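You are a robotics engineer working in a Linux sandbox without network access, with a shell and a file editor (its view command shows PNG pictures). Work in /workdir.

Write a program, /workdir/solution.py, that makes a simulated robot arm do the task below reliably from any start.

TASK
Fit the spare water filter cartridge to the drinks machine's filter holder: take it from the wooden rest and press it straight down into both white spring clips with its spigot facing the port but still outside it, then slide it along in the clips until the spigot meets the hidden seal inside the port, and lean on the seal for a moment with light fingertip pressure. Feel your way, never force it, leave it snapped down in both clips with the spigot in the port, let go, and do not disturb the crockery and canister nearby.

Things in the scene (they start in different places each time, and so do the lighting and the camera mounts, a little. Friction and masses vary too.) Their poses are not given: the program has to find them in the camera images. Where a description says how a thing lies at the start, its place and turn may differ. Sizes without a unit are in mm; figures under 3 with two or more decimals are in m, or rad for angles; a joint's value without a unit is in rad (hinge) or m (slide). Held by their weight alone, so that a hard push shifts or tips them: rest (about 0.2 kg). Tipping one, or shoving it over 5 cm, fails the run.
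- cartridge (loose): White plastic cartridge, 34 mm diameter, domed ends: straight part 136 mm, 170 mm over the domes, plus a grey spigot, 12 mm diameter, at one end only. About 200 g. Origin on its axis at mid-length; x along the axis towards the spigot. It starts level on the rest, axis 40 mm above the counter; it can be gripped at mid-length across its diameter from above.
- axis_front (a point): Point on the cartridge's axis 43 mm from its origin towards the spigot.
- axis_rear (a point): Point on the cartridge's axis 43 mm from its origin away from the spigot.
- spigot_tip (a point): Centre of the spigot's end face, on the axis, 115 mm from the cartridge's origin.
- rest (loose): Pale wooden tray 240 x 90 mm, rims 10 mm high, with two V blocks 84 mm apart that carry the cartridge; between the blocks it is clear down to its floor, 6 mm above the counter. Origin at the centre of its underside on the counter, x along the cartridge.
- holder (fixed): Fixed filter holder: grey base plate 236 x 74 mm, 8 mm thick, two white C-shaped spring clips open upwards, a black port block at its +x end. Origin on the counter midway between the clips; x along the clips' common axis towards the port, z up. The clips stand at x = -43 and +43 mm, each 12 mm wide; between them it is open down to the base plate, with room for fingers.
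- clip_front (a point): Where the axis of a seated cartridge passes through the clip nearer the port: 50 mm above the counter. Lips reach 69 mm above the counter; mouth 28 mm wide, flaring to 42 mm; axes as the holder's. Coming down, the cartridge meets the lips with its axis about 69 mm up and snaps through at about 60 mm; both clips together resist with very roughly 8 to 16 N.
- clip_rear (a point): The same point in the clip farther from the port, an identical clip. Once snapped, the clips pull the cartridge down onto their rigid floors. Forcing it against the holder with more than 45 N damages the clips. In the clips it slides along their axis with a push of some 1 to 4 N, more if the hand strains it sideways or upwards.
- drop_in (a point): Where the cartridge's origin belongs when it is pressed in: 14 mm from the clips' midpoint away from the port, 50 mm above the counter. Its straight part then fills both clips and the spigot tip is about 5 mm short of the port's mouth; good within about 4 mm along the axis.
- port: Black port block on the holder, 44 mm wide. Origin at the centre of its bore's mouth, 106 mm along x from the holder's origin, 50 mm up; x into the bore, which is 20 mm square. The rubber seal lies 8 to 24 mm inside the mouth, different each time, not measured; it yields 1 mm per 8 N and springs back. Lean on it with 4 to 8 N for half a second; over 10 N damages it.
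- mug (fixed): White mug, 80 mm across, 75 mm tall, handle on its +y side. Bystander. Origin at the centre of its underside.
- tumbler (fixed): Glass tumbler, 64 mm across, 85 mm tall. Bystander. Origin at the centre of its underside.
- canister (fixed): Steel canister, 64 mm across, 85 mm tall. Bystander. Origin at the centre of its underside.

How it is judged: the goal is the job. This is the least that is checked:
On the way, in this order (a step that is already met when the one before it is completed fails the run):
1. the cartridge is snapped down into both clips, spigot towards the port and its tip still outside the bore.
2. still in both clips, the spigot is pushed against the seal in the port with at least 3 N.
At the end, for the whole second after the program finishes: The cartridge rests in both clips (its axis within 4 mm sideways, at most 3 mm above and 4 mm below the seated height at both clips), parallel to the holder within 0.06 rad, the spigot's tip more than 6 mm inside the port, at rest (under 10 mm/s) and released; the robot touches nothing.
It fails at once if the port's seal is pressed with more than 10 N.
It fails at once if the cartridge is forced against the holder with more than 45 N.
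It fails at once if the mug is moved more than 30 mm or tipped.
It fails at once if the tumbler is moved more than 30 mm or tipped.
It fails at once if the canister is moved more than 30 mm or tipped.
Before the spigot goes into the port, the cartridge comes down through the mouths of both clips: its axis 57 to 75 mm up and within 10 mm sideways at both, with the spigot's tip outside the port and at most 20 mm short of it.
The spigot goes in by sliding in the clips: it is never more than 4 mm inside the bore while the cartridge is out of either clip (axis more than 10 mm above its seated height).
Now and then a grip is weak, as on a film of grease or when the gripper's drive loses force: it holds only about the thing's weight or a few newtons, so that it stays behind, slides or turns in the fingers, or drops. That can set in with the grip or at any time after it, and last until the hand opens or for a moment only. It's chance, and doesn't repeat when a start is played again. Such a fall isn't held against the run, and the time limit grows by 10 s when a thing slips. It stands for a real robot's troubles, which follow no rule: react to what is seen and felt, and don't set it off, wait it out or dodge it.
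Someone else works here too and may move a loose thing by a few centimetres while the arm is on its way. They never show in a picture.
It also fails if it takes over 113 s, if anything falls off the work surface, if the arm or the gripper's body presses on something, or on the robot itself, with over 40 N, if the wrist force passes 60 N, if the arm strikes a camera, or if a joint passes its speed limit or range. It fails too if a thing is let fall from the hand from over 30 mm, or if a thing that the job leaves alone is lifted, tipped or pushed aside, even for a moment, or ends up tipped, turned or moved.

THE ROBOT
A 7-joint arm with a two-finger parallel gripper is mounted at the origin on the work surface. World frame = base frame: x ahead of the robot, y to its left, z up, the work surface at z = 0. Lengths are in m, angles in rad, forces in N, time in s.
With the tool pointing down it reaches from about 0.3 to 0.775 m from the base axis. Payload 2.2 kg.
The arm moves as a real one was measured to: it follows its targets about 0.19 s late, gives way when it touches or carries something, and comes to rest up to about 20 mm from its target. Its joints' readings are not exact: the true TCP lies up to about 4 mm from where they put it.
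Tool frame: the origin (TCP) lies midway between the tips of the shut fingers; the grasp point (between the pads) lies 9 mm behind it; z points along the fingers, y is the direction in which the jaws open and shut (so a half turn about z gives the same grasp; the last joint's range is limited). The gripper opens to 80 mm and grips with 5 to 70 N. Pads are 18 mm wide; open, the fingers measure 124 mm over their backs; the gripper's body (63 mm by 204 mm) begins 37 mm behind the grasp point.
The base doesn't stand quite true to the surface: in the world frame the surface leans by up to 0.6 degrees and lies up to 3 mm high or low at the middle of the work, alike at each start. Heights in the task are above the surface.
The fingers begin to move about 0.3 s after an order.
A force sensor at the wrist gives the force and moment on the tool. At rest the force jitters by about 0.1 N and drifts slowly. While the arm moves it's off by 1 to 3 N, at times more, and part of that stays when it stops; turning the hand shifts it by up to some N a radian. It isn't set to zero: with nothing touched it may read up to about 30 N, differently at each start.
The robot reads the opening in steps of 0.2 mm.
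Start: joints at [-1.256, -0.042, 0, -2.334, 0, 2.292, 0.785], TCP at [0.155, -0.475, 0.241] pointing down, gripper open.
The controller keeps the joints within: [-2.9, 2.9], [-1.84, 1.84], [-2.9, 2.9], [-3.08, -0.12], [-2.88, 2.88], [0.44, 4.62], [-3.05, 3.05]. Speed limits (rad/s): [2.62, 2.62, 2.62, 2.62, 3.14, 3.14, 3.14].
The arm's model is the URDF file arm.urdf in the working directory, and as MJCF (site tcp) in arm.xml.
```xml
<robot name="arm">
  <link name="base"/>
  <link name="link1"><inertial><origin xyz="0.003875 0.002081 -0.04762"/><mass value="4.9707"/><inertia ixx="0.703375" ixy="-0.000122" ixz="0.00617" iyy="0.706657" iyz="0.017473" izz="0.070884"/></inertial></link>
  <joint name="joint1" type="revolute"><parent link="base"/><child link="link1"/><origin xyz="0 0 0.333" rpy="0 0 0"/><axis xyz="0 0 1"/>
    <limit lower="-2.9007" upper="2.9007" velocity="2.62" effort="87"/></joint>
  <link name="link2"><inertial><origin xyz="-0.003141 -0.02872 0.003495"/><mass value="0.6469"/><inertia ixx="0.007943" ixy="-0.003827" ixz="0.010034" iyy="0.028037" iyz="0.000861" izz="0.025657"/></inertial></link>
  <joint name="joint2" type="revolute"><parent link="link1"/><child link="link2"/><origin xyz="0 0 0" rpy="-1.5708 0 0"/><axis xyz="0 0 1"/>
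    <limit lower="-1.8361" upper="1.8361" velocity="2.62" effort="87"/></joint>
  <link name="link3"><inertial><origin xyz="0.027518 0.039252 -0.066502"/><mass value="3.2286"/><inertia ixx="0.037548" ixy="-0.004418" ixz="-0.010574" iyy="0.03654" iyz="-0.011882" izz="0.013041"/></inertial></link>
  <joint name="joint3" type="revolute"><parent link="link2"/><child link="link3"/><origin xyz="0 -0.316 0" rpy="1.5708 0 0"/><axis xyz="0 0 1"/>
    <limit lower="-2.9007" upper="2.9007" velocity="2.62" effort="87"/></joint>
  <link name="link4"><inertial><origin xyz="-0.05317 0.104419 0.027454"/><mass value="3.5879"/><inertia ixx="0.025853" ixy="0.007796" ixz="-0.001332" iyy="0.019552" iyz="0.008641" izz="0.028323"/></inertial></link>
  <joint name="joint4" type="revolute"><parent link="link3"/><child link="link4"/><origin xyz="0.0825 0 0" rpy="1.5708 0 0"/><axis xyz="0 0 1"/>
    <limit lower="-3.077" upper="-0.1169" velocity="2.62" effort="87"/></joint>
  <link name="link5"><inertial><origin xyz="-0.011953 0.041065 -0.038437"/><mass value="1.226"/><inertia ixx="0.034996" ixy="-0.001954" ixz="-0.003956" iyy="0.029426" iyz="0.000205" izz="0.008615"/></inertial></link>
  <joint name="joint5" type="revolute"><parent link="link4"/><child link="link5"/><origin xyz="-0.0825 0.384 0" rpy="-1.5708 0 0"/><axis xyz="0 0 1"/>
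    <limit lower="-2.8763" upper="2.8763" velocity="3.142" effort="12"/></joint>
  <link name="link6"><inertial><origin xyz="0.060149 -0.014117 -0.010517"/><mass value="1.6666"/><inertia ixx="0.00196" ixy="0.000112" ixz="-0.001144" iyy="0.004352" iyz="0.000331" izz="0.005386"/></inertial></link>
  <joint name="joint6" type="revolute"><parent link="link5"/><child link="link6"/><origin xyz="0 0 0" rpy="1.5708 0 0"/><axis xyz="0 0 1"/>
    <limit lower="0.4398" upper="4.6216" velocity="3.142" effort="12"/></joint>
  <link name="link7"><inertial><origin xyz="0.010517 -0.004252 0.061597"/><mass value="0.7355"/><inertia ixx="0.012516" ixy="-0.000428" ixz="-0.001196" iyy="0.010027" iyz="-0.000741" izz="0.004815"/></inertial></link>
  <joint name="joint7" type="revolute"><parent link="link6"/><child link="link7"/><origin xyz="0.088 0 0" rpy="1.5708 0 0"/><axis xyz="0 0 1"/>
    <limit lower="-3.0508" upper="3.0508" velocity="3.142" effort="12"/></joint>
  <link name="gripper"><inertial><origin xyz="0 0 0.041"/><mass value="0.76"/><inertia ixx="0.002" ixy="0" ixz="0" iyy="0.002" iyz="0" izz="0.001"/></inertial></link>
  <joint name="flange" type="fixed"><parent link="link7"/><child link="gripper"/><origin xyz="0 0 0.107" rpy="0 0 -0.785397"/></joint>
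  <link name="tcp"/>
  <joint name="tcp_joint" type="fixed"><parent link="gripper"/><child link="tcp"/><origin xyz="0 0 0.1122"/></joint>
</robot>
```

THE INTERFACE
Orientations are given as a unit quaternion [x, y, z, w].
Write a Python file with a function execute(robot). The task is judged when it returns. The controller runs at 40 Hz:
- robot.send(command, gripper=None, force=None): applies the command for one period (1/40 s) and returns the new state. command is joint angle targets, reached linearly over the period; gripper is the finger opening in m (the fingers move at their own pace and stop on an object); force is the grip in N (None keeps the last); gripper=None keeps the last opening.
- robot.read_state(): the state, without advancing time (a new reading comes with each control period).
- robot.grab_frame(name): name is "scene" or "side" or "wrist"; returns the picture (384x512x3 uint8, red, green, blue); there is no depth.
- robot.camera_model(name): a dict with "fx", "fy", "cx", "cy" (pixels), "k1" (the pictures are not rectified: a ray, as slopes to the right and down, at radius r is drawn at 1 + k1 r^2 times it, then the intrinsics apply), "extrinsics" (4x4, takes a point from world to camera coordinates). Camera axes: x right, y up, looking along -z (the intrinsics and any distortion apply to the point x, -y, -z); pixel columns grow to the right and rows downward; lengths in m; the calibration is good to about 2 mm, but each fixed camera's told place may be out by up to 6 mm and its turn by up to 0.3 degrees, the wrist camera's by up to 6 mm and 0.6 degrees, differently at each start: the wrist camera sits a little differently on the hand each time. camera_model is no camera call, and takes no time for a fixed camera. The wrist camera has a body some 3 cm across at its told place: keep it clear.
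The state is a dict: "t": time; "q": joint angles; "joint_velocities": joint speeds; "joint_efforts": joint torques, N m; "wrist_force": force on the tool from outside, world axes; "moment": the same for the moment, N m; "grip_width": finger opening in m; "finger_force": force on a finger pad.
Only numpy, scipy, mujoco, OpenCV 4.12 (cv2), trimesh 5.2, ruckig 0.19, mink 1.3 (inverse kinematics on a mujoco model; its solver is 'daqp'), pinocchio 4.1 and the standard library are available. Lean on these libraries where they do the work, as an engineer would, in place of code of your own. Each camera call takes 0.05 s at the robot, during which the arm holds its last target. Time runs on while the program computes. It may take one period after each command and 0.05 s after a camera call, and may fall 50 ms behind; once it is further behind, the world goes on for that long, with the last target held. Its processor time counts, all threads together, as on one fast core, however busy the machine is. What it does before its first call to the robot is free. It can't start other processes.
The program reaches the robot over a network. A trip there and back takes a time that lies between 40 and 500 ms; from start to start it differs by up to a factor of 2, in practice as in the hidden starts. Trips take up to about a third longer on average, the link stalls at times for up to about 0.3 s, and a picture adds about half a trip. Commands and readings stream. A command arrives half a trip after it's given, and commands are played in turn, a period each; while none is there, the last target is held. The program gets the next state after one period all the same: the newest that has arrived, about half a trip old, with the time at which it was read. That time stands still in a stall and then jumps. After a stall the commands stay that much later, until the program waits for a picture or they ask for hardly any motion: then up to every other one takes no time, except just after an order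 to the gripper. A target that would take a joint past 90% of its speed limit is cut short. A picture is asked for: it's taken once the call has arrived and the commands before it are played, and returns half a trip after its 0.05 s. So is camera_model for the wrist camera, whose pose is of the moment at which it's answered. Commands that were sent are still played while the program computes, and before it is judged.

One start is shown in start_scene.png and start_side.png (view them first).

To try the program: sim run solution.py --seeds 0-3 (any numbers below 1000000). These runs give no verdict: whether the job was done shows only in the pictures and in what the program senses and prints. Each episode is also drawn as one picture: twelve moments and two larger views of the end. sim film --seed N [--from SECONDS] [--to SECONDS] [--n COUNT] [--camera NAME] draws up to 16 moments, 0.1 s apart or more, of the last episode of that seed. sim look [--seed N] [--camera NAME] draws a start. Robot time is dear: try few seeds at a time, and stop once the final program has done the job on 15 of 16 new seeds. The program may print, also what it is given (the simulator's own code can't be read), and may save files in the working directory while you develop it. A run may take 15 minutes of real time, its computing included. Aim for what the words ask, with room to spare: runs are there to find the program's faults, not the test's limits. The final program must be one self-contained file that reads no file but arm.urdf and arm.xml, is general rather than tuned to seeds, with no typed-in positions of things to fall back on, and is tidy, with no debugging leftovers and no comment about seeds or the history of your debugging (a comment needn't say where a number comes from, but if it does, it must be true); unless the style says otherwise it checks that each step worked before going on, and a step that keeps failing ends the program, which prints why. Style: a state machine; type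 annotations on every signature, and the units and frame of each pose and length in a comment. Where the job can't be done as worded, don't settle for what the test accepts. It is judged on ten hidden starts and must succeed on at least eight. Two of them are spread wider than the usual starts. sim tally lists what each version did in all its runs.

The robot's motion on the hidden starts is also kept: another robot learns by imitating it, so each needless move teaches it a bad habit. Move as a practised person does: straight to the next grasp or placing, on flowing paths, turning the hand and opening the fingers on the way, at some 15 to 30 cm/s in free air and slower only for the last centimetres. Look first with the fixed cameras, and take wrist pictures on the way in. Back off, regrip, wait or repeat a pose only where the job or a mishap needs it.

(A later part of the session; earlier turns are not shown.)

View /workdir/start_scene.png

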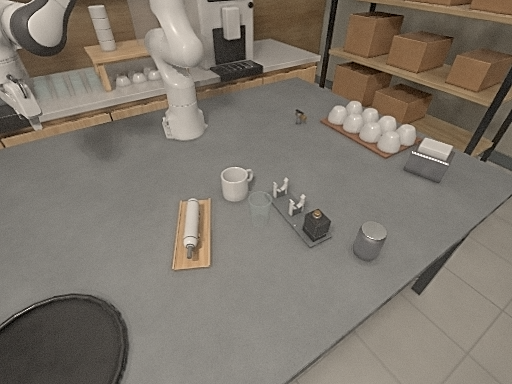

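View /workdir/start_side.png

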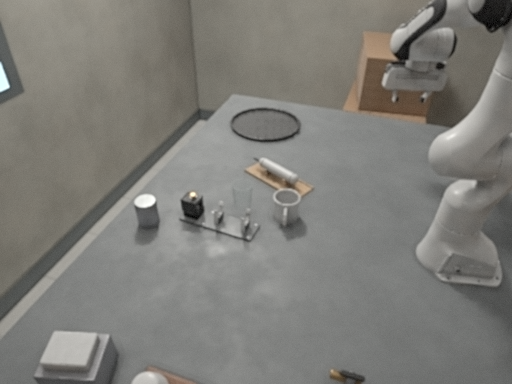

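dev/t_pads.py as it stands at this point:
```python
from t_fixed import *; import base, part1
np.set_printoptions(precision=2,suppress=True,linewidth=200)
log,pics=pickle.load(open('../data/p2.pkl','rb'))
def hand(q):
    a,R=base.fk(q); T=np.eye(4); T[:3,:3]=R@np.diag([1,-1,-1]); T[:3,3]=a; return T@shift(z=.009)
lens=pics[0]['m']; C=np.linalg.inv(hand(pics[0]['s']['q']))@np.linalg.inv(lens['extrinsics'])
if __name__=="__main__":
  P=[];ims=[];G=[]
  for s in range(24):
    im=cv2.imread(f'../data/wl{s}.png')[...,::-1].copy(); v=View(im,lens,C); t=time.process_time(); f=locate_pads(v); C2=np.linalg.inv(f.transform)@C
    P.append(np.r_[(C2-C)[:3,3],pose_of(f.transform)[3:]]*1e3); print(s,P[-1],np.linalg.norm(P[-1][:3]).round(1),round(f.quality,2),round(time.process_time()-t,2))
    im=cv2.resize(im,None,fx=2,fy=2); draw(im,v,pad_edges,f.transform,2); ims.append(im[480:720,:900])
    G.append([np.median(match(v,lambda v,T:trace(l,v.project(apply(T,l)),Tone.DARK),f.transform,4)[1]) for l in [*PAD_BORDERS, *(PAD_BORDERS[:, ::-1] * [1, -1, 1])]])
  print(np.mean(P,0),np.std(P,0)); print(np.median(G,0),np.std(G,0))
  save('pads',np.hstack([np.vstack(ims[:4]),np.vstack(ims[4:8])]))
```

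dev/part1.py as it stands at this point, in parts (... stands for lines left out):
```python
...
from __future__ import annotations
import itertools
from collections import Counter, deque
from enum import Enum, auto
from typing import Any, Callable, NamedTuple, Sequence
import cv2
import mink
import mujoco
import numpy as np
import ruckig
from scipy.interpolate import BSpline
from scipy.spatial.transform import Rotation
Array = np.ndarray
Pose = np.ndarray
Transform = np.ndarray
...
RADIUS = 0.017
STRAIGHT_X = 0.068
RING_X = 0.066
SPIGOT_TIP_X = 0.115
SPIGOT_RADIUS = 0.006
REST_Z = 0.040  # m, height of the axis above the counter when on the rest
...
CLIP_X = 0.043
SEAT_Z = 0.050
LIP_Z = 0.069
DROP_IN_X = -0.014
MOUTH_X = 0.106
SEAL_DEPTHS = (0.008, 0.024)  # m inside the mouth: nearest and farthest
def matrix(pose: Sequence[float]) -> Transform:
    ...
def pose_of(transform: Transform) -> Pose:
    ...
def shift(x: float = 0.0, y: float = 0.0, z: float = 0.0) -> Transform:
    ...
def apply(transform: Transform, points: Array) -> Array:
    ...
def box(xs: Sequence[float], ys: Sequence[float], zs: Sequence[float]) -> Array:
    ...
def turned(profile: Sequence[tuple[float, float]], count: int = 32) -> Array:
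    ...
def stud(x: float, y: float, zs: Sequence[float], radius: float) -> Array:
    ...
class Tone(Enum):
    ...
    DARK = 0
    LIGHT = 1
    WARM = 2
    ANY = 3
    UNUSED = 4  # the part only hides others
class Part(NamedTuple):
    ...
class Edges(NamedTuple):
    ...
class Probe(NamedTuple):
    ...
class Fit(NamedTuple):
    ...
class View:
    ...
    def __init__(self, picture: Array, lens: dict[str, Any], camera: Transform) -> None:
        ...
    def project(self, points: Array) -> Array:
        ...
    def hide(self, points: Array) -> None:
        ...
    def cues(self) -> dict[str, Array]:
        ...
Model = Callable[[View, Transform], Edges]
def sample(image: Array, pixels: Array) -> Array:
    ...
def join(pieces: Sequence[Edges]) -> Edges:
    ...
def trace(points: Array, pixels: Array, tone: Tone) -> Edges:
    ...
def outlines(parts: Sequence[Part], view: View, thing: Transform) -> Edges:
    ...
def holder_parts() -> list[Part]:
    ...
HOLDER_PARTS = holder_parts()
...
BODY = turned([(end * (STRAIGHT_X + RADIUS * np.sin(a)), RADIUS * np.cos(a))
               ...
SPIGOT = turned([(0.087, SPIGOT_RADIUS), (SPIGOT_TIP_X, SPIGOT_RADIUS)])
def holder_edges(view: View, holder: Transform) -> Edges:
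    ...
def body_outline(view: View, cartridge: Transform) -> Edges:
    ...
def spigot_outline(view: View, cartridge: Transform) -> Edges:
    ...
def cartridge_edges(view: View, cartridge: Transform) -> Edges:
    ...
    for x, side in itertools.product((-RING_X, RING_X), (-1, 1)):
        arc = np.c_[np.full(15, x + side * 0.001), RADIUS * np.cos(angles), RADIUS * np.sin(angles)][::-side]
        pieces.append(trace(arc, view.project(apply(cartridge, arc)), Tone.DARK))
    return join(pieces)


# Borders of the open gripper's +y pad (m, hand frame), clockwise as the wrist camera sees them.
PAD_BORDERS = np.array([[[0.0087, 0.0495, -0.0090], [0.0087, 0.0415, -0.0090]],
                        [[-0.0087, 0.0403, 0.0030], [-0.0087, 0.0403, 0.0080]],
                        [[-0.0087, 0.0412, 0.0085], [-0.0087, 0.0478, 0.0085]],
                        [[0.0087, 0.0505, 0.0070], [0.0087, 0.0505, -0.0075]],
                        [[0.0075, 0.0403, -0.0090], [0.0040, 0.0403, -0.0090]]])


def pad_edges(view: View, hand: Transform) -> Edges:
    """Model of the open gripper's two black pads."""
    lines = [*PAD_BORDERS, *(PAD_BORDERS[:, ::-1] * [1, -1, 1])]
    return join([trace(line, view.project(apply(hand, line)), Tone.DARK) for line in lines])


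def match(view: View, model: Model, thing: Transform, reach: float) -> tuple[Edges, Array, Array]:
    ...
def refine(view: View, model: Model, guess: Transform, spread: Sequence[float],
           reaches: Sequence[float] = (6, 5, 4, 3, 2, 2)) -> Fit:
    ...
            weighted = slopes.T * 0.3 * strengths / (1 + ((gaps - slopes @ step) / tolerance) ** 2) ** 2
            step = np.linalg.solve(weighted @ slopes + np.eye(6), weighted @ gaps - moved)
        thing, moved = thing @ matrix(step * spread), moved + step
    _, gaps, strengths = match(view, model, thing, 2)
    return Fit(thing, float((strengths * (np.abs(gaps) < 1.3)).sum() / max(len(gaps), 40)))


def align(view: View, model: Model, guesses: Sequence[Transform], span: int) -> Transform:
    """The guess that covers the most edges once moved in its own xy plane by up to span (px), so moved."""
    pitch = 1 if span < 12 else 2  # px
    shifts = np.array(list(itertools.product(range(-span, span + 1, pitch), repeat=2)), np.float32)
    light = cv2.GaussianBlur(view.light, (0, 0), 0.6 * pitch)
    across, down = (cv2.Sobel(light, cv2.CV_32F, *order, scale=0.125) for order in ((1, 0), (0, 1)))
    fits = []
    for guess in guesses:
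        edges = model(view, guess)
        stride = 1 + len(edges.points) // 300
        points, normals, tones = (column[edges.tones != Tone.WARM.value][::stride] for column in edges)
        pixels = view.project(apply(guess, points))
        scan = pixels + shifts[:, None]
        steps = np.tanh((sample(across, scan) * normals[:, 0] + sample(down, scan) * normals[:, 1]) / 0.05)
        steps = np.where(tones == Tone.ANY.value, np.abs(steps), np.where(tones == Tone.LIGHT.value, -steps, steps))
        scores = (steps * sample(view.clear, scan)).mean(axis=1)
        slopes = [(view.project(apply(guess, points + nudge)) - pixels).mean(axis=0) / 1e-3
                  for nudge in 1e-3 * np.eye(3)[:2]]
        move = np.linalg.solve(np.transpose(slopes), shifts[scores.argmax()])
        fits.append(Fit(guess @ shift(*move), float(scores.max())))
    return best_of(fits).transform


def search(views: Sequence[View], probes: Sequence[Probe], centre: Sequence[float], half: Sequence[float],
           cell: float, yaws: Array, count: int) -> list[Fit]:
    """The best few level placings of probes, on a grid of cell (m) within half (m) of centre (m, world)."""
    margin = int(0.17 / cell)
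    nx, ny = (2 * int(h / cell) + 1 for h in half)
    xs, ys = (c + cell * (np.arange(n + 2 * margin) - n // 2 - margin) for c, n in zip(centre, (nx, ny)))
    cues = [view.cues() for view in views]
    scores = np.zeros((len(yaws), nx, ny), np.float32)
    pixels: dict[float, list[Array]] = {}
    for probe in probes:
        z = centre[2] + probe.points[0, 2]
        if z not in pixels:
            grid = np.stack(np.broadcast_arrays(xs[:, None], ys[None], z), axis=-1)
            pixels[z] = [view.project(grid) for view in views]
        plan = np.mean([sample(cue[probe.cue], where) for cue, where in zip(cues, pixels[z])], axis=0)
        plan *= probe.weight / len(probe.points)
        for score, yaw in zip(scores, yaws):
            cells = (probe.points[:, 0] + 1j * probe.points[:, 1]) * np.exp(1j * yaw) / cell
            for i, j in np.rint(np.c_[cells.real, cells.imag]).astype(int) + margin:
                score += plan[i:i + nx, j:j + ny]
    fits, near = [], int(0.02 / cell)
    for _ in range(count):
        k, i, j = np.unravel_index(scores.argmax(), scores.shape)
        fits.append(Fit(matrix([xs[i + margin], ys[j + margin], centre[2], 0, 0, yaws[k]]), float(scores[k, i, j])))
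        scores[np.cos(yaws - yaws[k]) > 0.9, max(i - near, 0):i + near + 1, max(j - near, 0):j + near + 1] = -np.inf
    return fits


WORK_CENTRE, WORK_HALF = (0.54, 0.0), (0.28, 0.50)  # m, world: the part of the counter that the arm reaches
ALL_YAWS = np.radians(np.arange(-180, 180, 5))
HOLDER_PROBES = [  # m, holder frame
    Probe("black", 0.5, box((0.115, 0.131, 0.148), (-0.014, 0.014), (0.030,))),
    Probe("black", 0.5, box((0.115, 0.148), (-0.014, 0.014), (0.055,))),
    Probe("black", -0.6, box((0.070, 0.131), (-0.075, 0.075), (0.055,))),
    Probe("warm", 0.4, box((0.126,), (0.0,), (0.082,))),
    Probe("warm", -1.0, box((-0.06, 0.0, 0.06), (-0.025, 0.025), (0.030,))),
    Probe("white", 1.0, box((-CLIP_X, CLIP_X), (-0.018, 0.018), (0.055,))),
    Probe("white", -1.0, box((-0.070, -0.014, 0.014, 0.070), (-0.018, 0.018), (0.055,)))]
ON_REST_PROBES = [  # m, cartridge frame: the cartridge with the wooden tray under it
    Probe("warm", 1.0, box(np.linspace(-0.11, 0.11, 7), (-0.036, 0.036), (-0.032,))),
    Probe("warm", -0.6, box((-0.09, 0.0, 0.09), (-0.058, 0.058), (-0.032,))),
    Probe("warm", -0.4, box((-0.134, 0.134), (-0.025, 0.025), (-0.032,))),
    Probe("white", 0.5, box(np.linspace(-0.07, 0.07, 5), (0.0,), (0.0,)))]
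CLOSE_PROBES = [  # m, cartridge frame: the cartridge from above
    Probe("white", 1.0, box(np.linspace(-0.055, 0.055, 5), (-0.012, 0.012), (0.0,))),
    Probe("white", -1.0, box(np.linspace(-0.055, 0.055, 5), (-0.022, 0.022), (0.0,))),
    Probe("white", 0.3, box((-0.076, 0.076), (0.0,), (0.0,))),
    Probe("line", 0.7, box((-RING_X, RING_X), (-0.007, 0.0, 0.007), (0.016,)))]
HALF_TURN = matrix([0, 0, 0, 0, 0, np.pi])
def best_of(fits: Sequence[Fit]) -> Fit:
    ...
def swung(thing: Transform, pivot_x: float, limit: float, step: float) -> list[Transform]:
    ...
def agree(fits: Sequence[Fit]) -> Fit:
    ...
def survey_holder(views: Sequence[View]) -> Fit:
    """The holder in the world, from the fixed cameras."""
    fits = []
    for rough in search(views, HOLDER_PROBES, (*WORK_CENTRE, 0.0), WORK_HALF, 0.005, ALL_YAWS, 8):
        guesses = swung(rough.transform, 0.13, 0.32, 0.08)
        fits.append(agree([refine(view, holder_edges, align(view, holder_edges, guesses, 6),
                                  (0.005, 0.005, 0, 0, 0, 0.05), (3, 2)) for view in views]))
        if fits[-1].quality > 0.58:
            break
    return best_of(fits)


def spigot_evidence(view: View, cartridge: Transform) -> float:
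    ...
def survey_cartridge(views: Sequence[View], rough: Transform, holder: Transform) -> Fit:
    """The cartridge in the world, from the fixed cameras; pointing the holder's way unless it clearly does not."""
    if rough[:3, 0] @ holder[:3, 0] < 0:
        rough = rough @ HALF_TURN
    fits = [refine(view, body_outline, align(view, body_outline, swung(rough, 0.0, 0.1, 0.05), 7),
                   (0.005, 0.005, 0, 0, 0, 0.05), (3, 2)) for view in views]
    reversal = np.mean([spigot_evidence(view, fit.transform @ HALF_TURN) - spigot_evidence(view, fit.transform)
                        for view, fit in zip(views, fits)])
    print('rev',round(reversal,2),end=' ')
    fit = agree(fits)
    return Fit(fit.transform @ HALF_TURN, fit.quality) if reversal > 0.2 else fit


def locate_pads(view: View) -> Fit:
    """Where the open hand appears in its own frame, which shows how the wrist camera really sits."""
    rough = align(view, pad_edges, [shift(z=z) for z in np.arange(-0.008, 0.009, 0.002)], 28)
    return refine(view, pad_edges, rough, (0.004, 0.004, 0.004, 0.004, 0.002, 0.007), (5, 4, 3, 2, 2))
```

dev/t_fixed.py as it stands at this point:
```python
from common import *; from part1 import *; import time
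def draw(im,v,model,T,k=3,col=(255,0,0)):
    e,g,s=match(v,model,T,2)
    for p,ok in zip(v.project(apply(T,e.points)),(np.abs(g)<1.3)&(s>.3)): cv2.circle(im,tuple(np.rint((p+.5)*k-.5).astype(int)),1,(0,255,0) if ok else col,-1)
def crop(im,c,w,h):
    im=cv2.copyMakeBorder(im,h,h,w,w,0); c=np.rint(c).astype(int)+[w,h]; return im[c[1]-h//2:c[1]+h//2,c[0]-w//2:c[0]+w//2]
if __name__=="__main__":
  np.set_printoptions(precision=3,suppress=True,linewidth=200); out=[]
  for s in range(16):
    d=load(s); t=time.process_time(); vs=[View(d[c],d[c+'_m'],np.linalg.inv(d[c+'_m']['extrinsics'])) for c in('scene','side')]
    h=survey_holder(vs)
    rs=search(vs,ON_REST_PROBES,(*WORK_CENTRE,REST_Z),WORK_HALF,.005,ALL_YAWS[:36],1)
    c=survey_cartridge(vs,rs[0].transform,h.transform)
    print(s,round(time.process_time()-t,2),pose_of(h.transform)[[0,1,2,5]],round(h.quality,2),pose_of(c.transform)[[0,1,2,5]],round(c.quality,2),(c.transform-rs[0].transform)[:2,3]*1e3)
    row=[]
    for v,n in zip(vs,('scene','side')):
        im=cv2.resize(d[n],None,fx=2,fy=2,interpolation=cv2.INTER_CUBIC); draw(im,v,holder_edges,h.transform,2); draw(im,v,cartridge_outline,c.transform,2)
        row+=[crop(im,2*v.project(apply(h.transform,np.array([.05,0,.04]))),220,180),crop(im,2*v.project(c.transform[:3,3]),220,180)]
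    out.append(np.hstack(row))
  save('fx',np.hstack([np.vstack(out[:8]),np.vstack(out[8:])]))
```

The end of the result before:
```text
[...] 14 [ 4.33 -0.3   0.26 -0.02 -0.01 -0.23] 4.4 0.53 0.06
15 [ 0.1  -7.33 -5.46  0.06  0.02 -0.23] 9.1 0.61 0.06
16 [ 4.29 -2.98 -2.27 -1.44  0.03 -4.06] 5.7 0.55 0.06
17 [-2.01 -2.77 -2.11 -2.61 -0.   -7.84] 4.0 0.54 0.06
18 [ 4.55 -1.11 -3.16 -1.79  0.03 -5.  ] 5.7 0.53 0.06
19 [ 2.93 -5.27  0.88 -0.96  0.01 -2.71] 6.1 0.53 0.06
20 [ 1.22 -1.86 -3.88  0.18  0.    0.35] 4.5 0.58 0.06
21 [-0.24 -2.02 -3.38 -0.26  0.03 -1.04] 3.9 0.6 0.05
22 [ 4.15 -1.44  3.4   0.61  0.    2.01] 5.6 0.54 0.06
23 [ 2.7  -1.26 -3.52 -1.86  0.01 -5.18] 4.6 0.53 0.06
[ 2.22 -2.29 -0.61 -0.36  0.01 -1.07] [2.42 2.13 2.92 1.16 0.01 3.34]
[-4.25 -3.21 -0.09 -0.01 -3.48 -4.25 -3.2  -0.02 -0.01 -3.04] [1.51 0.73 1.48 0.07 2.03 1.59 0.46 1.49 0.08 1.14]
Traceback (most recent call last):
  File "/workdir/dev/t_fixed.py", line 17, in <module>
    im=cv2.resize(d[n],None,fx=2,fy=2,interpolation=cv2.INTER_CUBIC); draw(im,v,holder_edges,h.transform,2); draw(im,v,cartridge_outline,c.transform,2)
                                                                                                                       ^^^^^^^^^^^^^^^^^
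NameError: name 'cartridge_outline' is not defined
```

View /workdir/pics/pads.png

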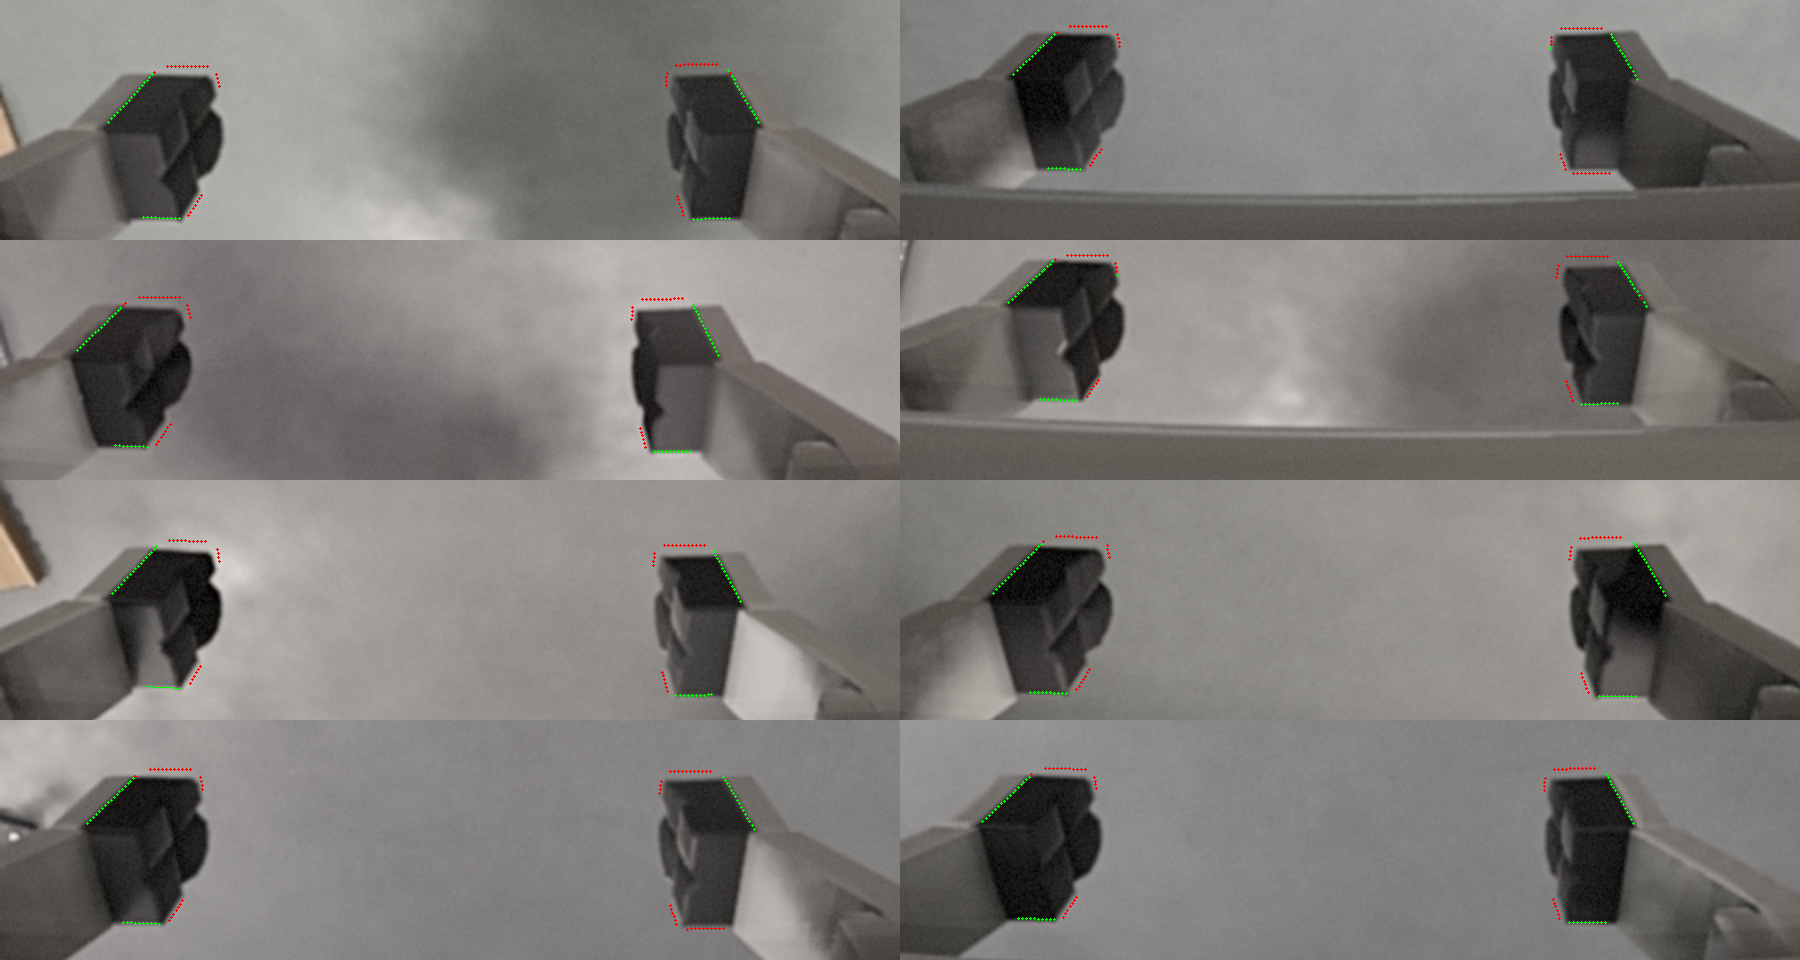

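```bash
cd /workdir/dev; export OMP_NUM_THREADS=1 OPENBLAS_NUM_THREADS=1; sed -i 's/cartridge_outline/body_outline/' t_fixed.py; python t_fixed.py; python - <<'E'
s=open('part1.py').read()
a=s.index("PAD_BORDERS = "); b=s.index("def pad_edges")
s=s[:a]+'''PAD_BORDERS = np.array([[[0.0080, 0.0495, -0.0080], [0.0080, 0.0420, -0.0080]],
                        [[-0.0085, 0.0414, 0.0030], [-0.0085, 0.0414, 0.0080]],
                        [[-0.0085, 0.0420, 0.0085], [-0.0085, 0.0485, 0.0085]],
                        [[0.0082, 0.0506, 0.0070], [0.0082, 0.0506, -0.0068]],
                        [[0.0065, 0.0411, -0.0080], [0.0040, 0.0411, -0.0080]]])


'''+s[b:]
open('part1.py','w').write(s)
E
python t_pads.py
cat > t_wrist.py <<'E'
from t_pads import *
ims=[]
f=locate_pads(View(pics[0]['im'],lens,C)); C2=np.linalg.inv(f.transform)@C
for i,p in enumerate(pics):
    f=locate_pads(View(p['im'],lens,C)); print('pads',pose_of(f.transform)*1e3,f.quality)
    if i==0: continue
    v=View(p['im'],lens,hand(p['s']['q'])@C2); im=cv2.resize(p['im'],None,fx=2,fy=2); t=time.process_time()
    if i<3:
        r=search([v],CLOSE_PROBES,(.51,-.12,.04),(.07,.07),.002,ALL_YAWS[:36],2); print([x.quality for x in r])
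        for rx in (.065,.066,.067,.068):
          part1.RING_X=rx
          fs=[refine(v,cartridge_edges,r[0].transform@h,(.005,.005,.005,0,.02,.05)) for h in (np.eye(4),HALF_TURN)]; f=best_of(fs); print(rx,[x.quality for x in fs],pose_of(f.transform)*1e3)
        part1.RING_X=.066; f=refine(v,cartridge_edges,f.transform,(.005,.005,.005,0,.02,.05))
        draw(im,v,cartridge_edges,f.transform,2)
    else:
        g=align(v,holder_edges,swung(matrix([.534,.186,0,0,0,-.30]),.04,.12,.03),30); f=refine(v,holder_edges,g,(.005,.005,.005,.008,.008,.05)); draw(im,v,holder_edges,f.transform,2)
    print(i,pose_of(f.transform)*1e3,f.quality,time.process_time()-t); ims.append(im)
save('w1',np.vstack([np.hstack(ims[0:2]),np.hstack(ims[2:4])]))
E
python t_wrist.py
```

View /workdir/pics/w1.png

```text
rev -0.03 0 0.42 [ 0.534  0.186  0.    -0.334] 0.68 [ 0.515 -0.114  0.04   0.347] 0.97 [9.599 0.838]
rev -0.36 1 1.26 [ 0.477 -0.169  0.     0.305] 0.65 [0.489 0.33  0.04  0.128] 0.94 [-11.245   4.593]
rev -0.32 2 0.37 [ 0.602  0.167  0.    -0.283] 0.72 [ 0.497 -0.273  0.04  -0.984] 0.96 [ 2.145 -3.359]
rev -0.25 3 0.38 [ 0.46  -0.165  0.     0.062] 0.75 [ 0.435  0.233  0.04  -0.347] 0.89 [-9.78  -1.732]
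rev -0.24 4 0.36 [ 0.544  0.303  0.    -0.277] 0.8 [ 0.545 -0.266  0.04  -0.504] 0.76 [-0.139  3.9  ]
rev -0.23 5 0.41 [ 0.489 -0.245  0.    -0.133] 0.71 [ 0.595  0.122  0.04  -0.804] 0.95 [ 15.119 -17.798]
rev -0.12 6 0.4 [ 0.517  0.255  0.    -0.076] 0.73 [ 0.589 -0.167  0.04  -0.325] 0.94 [-0.815 -1.559]
rev -0.37 7 0.37 [ 0.511 -0.083  0.    -0.193] 0.73 [ 0.525  0.1    0.04  -0.05 ] 0.87 [-0.153 -5.204]
rev -0.46 8 0.5 [0.476 0.181 0.    0.201] 0.69 [ 0.548 -0.298  0.04  -0.467] 0.88 [ 8.068 -8.181]
rev -0.3 9 0.37 [ 0.56  -0.136  0.     0.207] 0.69 [0.525 0.088 0.04  0.052] 0.93 [ 5.346 -2.19 ]
rev -0.46 10 0.36 [ 0.545  0.273  0.    -0.213] 0.66 [ 0.55  -0.162  0.04   0.177] 0.97 [ 4.727 -1.63 ]
rev -0.57 11 0.39 [ 0.541  0.104  0.    -0.308] 0.62 [ 0.511 -0.28   0.04  -0.29 ] 0.86 [6.208 0.281]
rev -0.42 12 1.45 [ 0.491 -0.183  0.    -0.236] 0.58 [ 0.507  0.284  0.04  -0.185] 0.95 [ 2.492 -0.633]
rev -0.36 13 0.32 [ 0.509 -0.274  0.    -0.16 ] 0.7 [ 0.619  0.1    0.04  -0.579] 0.95 [ 9.369 -5.28 ]
rev -0.1 14 1.29 [ 0.551 -0.13   0.     0.26 ] 0.66 [0.48  0.304 0.04  0.714] 0.76 [-9.626 19.015]
rev -0.38 15 0.37 [ 0.557  0.137  0.    -0.325] 0.63 [ 0.527 -0.128  0.04  -0.326] 0.83 [ 1.944 12.406]
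0 [ 4.06 -0.16 -1.36  2.46  0.01  6.44] 4.3 0.74 0.08
1 [ 3.5  -6.13 -0.02  0.63  0.02  2.08] 7.1 0.76 0.07
2 [ 5.69 -1.24  1.55 -1.96  0.   -5.71] 6.0 0.76 0.08
3 [ 0.09 -2.23 -2.32  1.68  0.02  6.  ] 3.2 0.71 0.08
4 [-0.3  -2.28  4.93  1.35  0.02  5.02] 5.4 0.69 0.07
5 [-3.36 -1.08  3.03 -0.13  0.04  0.29] 4.7 0.77 0.09
6 [ 0.92 -0.22 -3.69  0.44 -0.    1.75] 3.8 0.76 0.08
7 [ 1.12 -4.08 -0.68  1.38  0.    3.92] 4.3 0.77 0.06
8 [ 2.77 -4.67 -0.26 -1.48  0.02 -4.85] 5.4 0.71 0.08
9 [ 1.24  0.45 -0.8  -0.76 -0.01 -2.68] 1.5 0.77 0.07
10 [ 4.79 -5.88  3.66  0.87 -0.02  2.49] 8.4 0.77 0.07
11 [ 5.87 -0.72  2.61 -0.95  0.   -2.92] 6.5 0.72 0.08
12 [-1.16 -2.46 -3.26  0.28 -0.    0.77] 4.2 0.76 0.08
13 [ 1.12  0.75 -2.13 -0.91  0.   -2.09] 2.5 0.74 0.08
14 [ 3.99 -0.47 -0.3  -0.04  0.01  0.15] 4.0 0.78 0.08
15 [-0.24 -7.36 -3.04  0.04  0.01 -0.57] 8.0 0.83 0.07
16 [ 4.06 -2.99 -2.73 -1.36  0.01 -4.38] 5.7 0.74 0.08
17 [-2.28 -2.94 -2.62 -2.68  0.01 -8.11] 4.6 0.76 0.07
18 [ 4.28 -1.06 -3.59 -1.96  0.03 -5.33] 5.7 0.74 0.07
19 [ 2.55 -5.42  0.24 -0.91  0.01 -1.62] 6.0 0.77 0.07
20 [ 0.84 -1.81 -1.29  0.86  0.01  0.97] 2.4 0.75 0.08
21 [-0.53 -2.   -0.4  -1.28  0.02 -3.07] 2.1 0.77 0.09
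22 [ 3.79 -1.5   2.84  0.62  0.01  1.96] 5.0 0.77 0.08
23 [ 2.32 -1.36 -4.06 -1.98  0.05 -5.11] 4.9 0.78 0.08
[ 1.88 -2.37 -0.57 -0.24  0.01 -0.61] [2.43 2.14 2.49 1.31 0.01 3.85]
[-1.79  0.47 -0.01  0.1   1.13 -2.16  0.35  0.03  0.11  0.44] [0.69 0.64 0.21 0.13 0.97 0.54 0.47 0.19 0.15 0.47]
pads [-4.18 -0.06  1.37  2.4   0.02  6.39] 0.7390995621681213
pads [-4.3  -0.41  2.01  0.23  0.03 -0.37] 0.8063873052597046
[1.8773666620254517, 1.2196071147918701]
0.065 [0.7313539385795593, 0.7919377684593201] [ 516.56 -122.09   43.21    0.02  -16.49  338.71]
0.066 [0.7450400590896606, 0.8021735548973083] [ 518.83 -121.33   44.86    0.04    7.54  338.3 ]
0.067 [0.7495108842849731, 0.8168734312057495] [ 518.27 -121.46   43.12   -0.05   -0.9   338.19]
0.068 [0.7253078818321228, 0.7938409447669983] [ 517.57 -121.68   42.64   -0.03  -10.35  338.18]
1 [ 519.02 -121.28   45.63   -0.03   -2.54  337.9 ] 0.8121786713600159 0.2427852049999999
pads [-4.25 -0.4   2.15  0.1   0.04 -0.02] 0.8491891622543335
[1.7748560905456543, 1.0462243556976318]
0.065 [0.6895924210548401, 0.7348452210426331] [ 517.43 -121.07   43.73    0.06  -20.8   337.25]
0.066 [0.7516987323760986, 0.7949825525283813] [ 520.15 -120.18   44.41   -0.15    8.46  338.89]
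0.067 [0.7530967593193054, 0.7992078065872192] [ 519.42 -120.35   43.56   -0.07   -4.05  337.5 ]
0.068 [0.6960089206695557, 0.7342481017112732] [ 518.68 -120.62   43.9     0.01  -18.13  336.87]
2 [ 520.2  -120.17   44.74   -0.03    1.47  338.55] 0.792258083820343 0.2874415840000002
pads [-4.38 -0.06  1.91 -0.09  0.04 -0.93] 0.7524732351303101
3 [ 544.45  176.36    5.69    2.69    4.54 -350.25] 0.7962936162948608 0.30602708300000003
pads [-4.44 -0.05  1.81  0.07  0.05 -0.68] 0.7203953862190247
4 [ 538.51  179.2    -1.11    2.59  -18.63 -347.45] 0.36894115805625916 0.2890660119999997
pads [-4.37  0.03  1.65  0.96  0.04  2.39] 0.6739087104797363
5 [ 544.16  177.63    4.57   -0.75    8.59 -351.08] 0.73941570520401 0.3026828589999999
pads [-4.31 -0.4   2.8  -1.19 -0.   -3.65] 0.7799047231674194
6 [ 542.42  177.89    4.38   -3.49   10.83 -358.35] 0.3991062641143799 0.279425303
pads [-4.11 -0.17  2.36  0.08  0.03  1.6 ] 0.7817912697792053
7 [ 542.59  178.29    4.76   -9.83    4.16 -350.42] 0.51997309923172 0.3069036519999999
```

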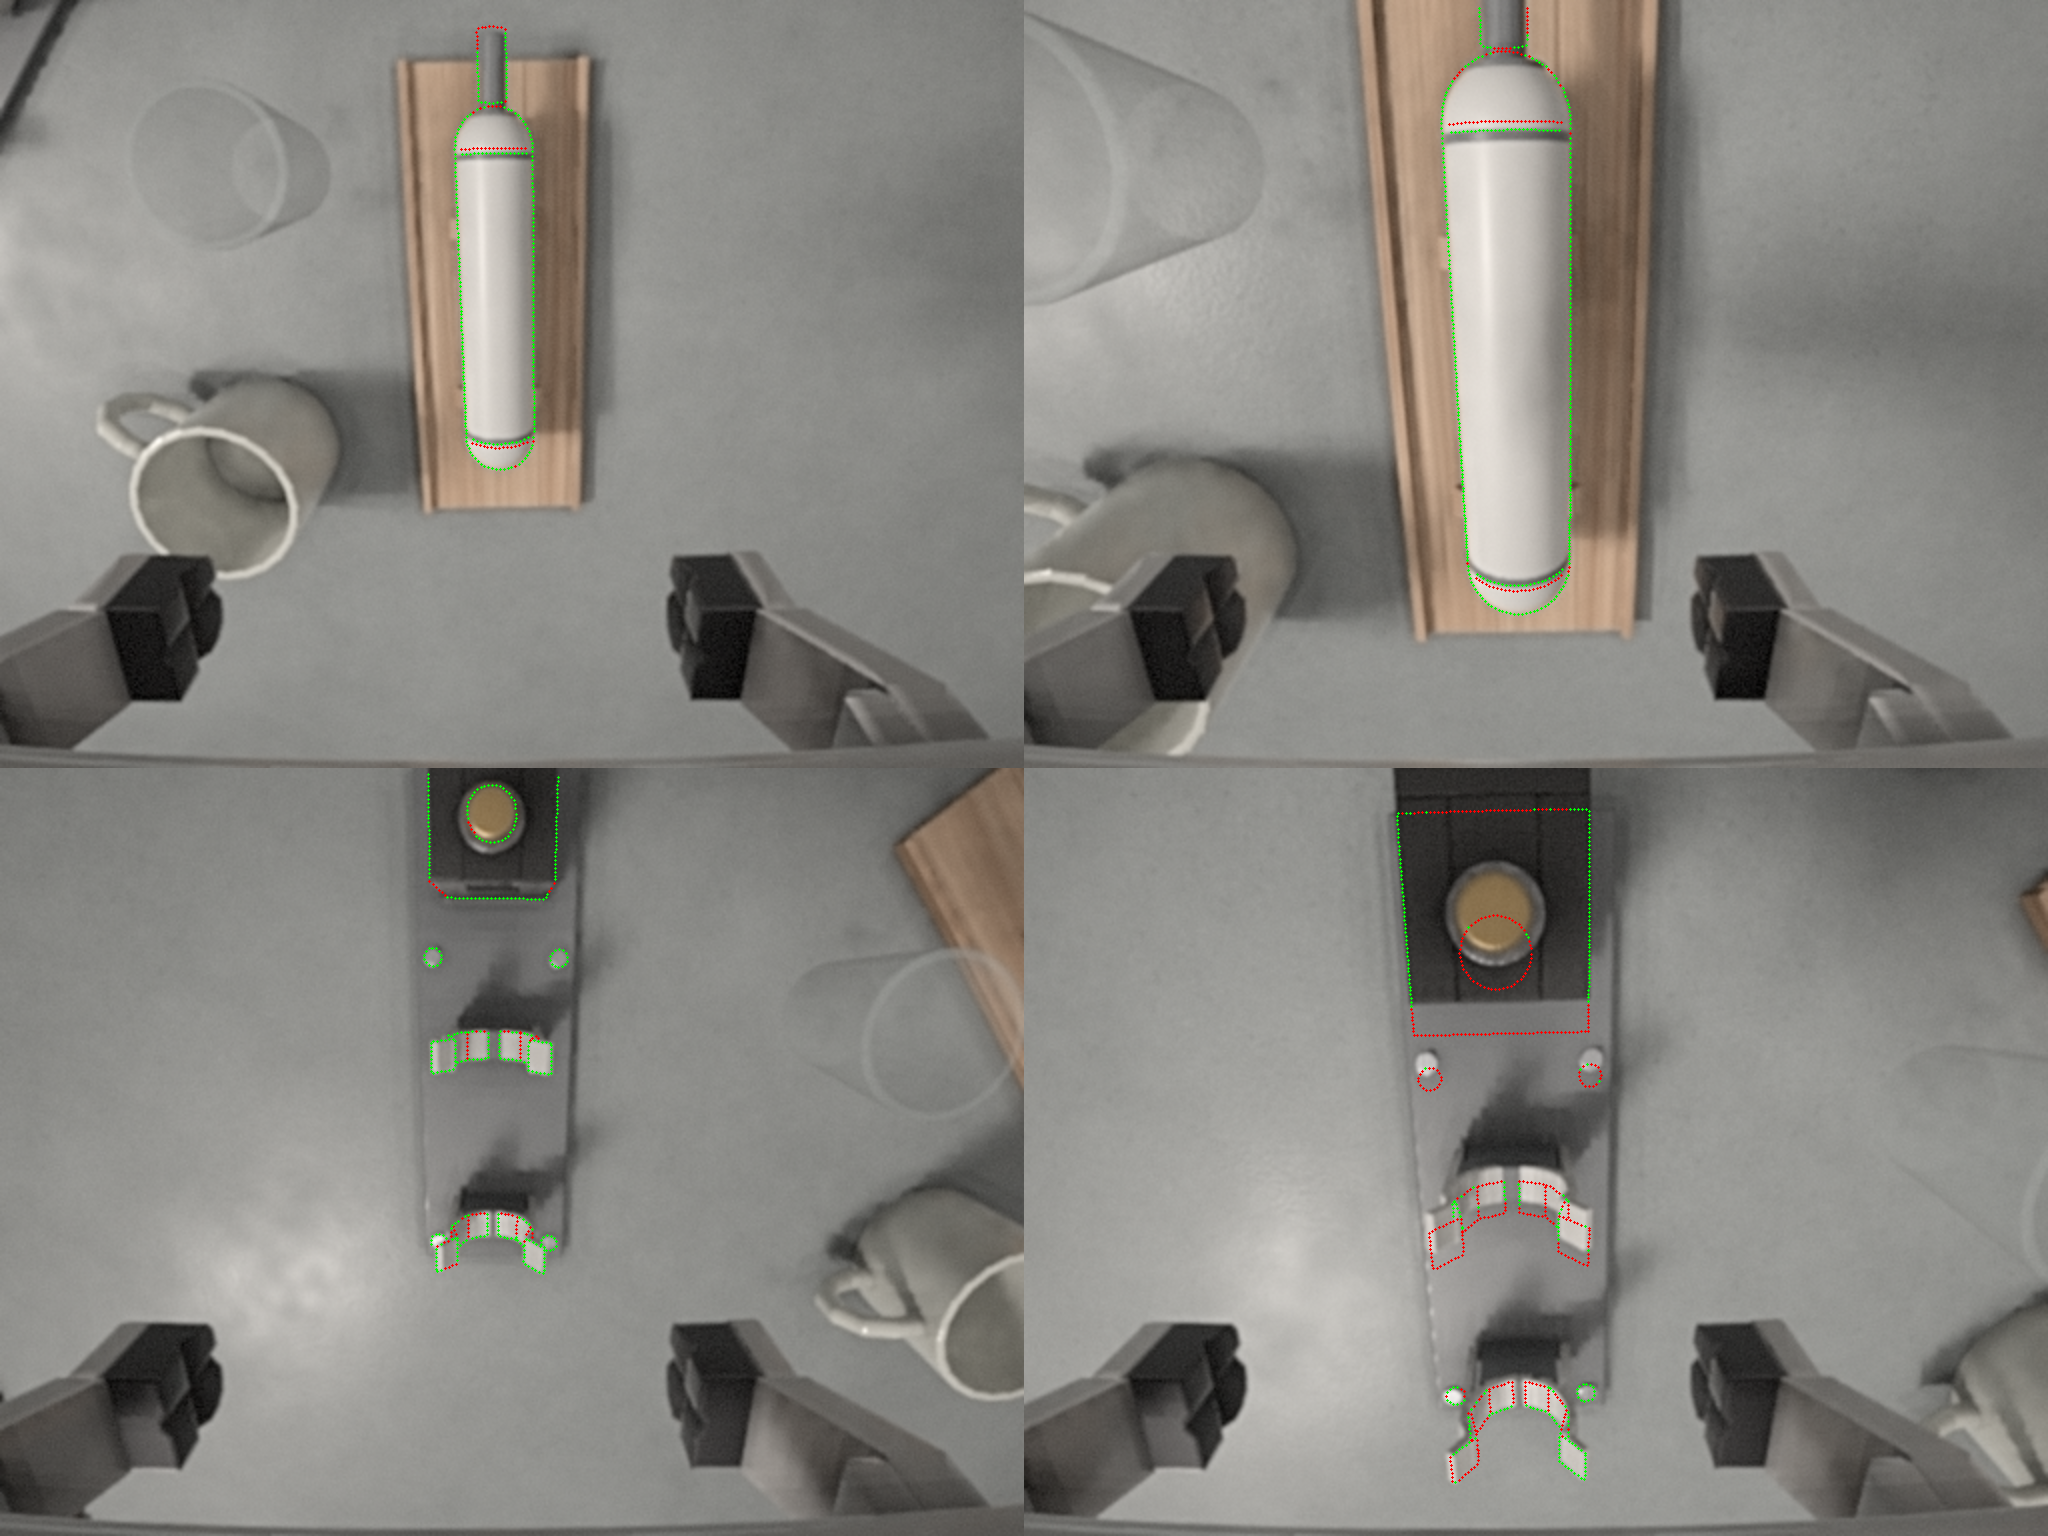

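```bash
cd /workdir/dev; export OMP_NUM_THREADS=1 OPENBLAS_NUM_THREADS=1; python - <<'E'
s=open('part1.py').read()
a=s.index("def align("); b=s.index("def search(")
s=s[:a]+'''def align(view: View, model: Model, guesses: Sequence[Transform], span: Sequence[float], cell: float) -> Transform:
    """The guess that covers the most edges once moved by up to span (m, its own x and y) in steps of cell (m)."""
    moves = box(*(np.arange(-half, half + 1e-6, cell) for half in span), (0.0,)).astype(np.float32)
    blur = 0.5 * cell * view.lens["fx"] / np.linalg.norm(guesses[0][:3, 3] - view.camera[:3, 3])  # px
    light = cv2.GaussianBlur(view.light, (0, 0), blur)
    across, down = (cv2.Sobel(light, cv2.CV_32F, *order, scale=0.125) * view.clear for order in ((1, 0), (0, 1)))
    middle = guesses[len(guesses) // 2]
    edges = model(view, middle)
    stride = 1 + len(edges.points) // 300
    points, normals, tones = (column[edges.tones != Tone.WARM.value][::stride] for column in edges)
    normals = (normals * np.where(tones == Tone.LIGHT.value, -1, 1)[:, None]).astype(np.float32)
    pixels = view.project(apply(middle, points))
    slopes = np.float32([view.project(apply(middle, points + nudge)) - pixels for nudge in 1e-3 * np.eye(3)]) / 1e-3
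    shifts = np.tensordot(moves, slopes, 1)  # px
    fits = []
    for guess in guesses:
        scan = view.project(apply(guess, points)).astype(np.float32) + shifts
        steps = np.tanh((sample(across, scan) * normals[:, 0] + sample(down, scan) * normals[:, 1]) / 0.05)
        scores = np.where(tones == Tone.ANY.value, np.abs(steps), steps).mean(axis=1)
        fits.append(Fit(guess @ shift(*moves[scores.argmax()]), float(scores.max())))
    return best_of(fits).transform


'''+s[b:]
s=s.replace("[::-side]","[::side]")
s=s.replace("guesses, 6)","guesses, (0.018, 0.018), 0.003)").replace("0.1, 0.05), 7)","0.1, 0.05), (0.024, 0.015), 0.003)").replace("0.009, 0.002)], 28)","0.009, 0.002)], (0.011, 0.011), 0.0007)")
s=s.replace("[[[0.0080, 0.0495, -0.0080], [0.0080, 0.0420, -0.0080]]","[[[0.0074, 0.0495, -0.0077], [0.0074, 0.0420, -0.0077]]").replace("0.0414","0.0413").replace("[[0.0065, 0.0411, -0.0080], [0.0040, 0.0411, -0.0080]]","[[0.0060, 0.0409, -0.0077], [0.0035, 0.0409, -0.0077]]")
s=s.replace("ALL_YAWS, 8)","ALL_YAWS, 12)")
open('part1.py','w').write(s)
E
sed -i 's/,.03),30)/,.03),(.021,.021),.0015)/; s/(.065,.066,.067,.068)/(.064,.0645,.065,.0655,.066)/; s/RING_X=.066/RING_X=.065/' t_wrist.py
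python t_wrist.py; python t_pads.py | tail -12; python t_fixed.py
```

```text
pads [-4.17 -0.15  1.32  2.27  0.02  4.83] 0.9999634027481079
pads [-4.21 -0.26  1.33  2.06  0.03  4.36] 0.9673911929130554
[1.8932204246520996, 1.224944829940796]
0.064 [0.8493497371673584, 0.9145493507385254] [ 518.79 -121.19   44.56   -0.09    5.63  339.47]
0.0645 [0.8582425117492676, 0.9176856875419617] [ 518.5  -121.26   43.7    -0.06    1.98  339.38]
0.065 [0.855449378490448, 0.9104441404342651] [ 518.16 -121.34   42.55   -0.04   -0.31  340.05]
0.0655 [0.8376298546791077, 0.9133229851722717] [ 517.85 -121.43   41.66   -0.03   -6.8   340.33]
0.066 [0.8069354295730591, 0.8703425526618958] [ 517.35 -121.56   40.61   -0.02   -5.2   340.21]
1 [ 518.18 -121.35   42.78   -0.01   -4.18  339.99] 0.9126999974250793 0.315006377
pads [-4.2  -0.26  1.26  1.74  0.04  3.78] 0.9130433797836304
[1.7739628553390503, 1.0447643995285034]
0.064 [0.8689213991165161, 0.9100937843322754] [ 519.97 -120.1    44.31   -0.11    5.23  339.95]
0.0645 [0.8593740463256836, 0.9059097766876221] [ 519.59 -120.18   43.7    -0.06    1.27  339.43]
0.065 [0.8610410094261169, 0.9059886336326599] [ 519.29 -120.27   43.46   -0.01   -7.13  339.1 ]
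0.0655 [0.8578381538391113, 0.8991565704345703] [ 519.01 -120.37   43.27    0.02  -18.28  338.93]
0.066 [0.8088730573654175, 0.8453351259231567] [ 518.79 -120.42   42.77    0.06  -34.12  338.17]
2 [ 519.3  -120.29   43.66    0.01  -12.36  338.73] 0.9132569432258606 0.33727878099999997
pads [-4.24  0.01  1.37  2.17  0.03  4.63] 0.9673768877983093
3 [ 544.49  176.45    5.73    2.85    4.81 -348.79] 0.7976332902908325 0.10255548199999986
pads [-4.27 -0.    1.3   2.15  0.03  4.37] 0.9565145969390869
4 [ 544.18  177.29    4.77    2.98   12.12 -347.54] 0.7624086737632751 0.09979225200000008
pads [-4.26 -0.06  1.33  2.14  0.04  4.4 ] 0.9999948740005493
5 [ 544.13  177.58    4.63   -0.63    8.63 -349.48] 0.733576238155365 0.11685072100000005
pads [-4.32 -0.57  2.45 -2.15 -0.01 -7.91] 0.8207884430885315
6 [ 542.37  177.81    4.42   -3.59   10.54 -356.4 ] 0.39768528938293457 0.11276263999999969
pads [-4.13 -0.12  1.23  1.23  0.04  3.3 ] 0.8455657362937927
7 [ 542.53  178.3     4.81   -9.42    4.47 -349.17] 0.5276572704315186 0.137521016
14 [ 3.9  -0.55 -0.31 -0.17  0.01  1.1 ] 3.9 1.0 0.03
15 [-0.35 -7.5  -3.01 -0.27 -0.01  0.77] 8.1 0.99 0.04
16 [ 4.   -3.04 -2.71 -1.34 -0.   -3.77] 5.7 0.97 0.04
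17 [-2.33 -3.   -2.67 -2.64  0.03 -7.38] 4.6 0.98 0.04
18 [ 4.27 -1.11 -3.73 -1.68  0.05 -4.7 ] 5.8 0.87 0.04
19 [ 2.64 -5.08  0.3  -0.81  0.01 -4.7 ] 5.7 0.82 0.04
20 [ 0.72 -1.74 -1.39  0.78 -0.    0.91] 2.3 0.98 0.04
21 [-0.55 -2.08 -0.43 -1.24  0.05 -2.33] 2.2 1.0 0.04
22 [ 3.76 -1.54  2.77  0.61  0.04  2.51] 4.9 1.0 0.04
23 [ 2.29 -1.37 -4.01 -2.04  0.04 -5.02] 4.8 1.0 0.04
[ 1.87 -2.29 -0.58 -0.24  0.02 -1.21] [2.44 2.15 2.48 1.23 0.02 3.59]
[ 0.03  0.21 -0.01  0.07  1.02 -0.13  0.14 -0.09  0.07  0.24] [0.5  0.64 0.31 0.14 0.79 0.4  0.41 0.26 0.19 0.42]
rev -0.24 0 0.62 [ 0.535  0.18   0.    -0.3  ] 0.59 [ 0.513 -0.114  0.04   0.348] 0.95 [8.495 0.754]
rev -0.35 1 1.0 [ 0.48  -0.166  0.     0.246] 0.53 [0.489 0.33  0.04  0.128] 0.95 [-10.759   4.735]
rev -0.26 2 0.27 [ 0.602  0.167  0.    -0.284] 0.72 [ 0.497 -0.273  0.04  -0.977] 0.96 [ 1.994 -3.11 ]
rev -0.32 3 0.3 [ 0.46  -0.164  0.     0.057] 0.75 [ 0.437  0.232  0.04  -0.348] 0.86 [-8.206 -2.576]
rev -0.16 4 0.22 [ 0.545  0.302  0.    -0.276] 0.8 [ 0.545 -0.266  0.04  -0.505] 0.77 [-0.18   4.019]
rev -0.18 5 0.2 [ 0.488 -0.245  0.    -0.134] 0.72 [ 0.594  0.124  0.04  -0.805] 0.93 [ 14.03  -16.498]
rev -0.17 6 0.21 [ 0.517  0.255  0.    -0.078] 0.75 [ 0.587 -0.166  0.04  -0.329] 0.93 [-3.366 -0.718]
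rev -0.29 7 0.25 [ 0.512 -0.083  0.    -0.194] 0.72 [ 0.525  0.1    0.04  -0.04 ] 0.86 [-0.256 -5.373]
rev -0.41 8 0.31 [0.476 0.182 0.    0.199] 0.7 [ 0.54  -0.295  0.04  -0.452] 0.93 [-0.481 -5.24 ]
rev -0.29 9 0.26 [ 0.56  -0.134  0.     0.187] 0.69 [0.521 0.088 0.04  0.051] 0.95 [ 0.613 -2.391]
rev -0.45 10 0.27 [ 0.545  0.277  0.    -0.236] 0.72 [ 0.55  -0.162  0.04   0.177] 0.98 [ 4.676 -1.681]
rev -0.51 11 0.26 [ 0.54   0.105  0.    -0.31 ] 0.63 [ 0.512 -0.28   0.04  -0.312] 0.85 [7.134 0.298]
rev -0.55 12 0.89 [ 0.488 -0.187  0.    -0.204] 0.53 [ 0.507  0.284  0.04  -0.186] 0.96 [ 1.791 -0.572]
rev -0.38 13 0.29 [ 0.509 -0.274  0.    -0.175] 0.72 [ 0.62   0.099  0.04  -0.58 ] 0.95 [ 9.906 -5.61 ]
rev -0.36 14 0.29 [ 0.552 -0.13   0.     0.257] 0.65 [0.479 0.301 0.04  0.687] 0.75 [-11.182  16.372]
rev -0.36 15 0.26 [ 0.557  0.136  0.    -0.348] 0.65 [ 0.529 -0.142  0.04  -0.305] 0.89 [ 4.191 -2.041]
```

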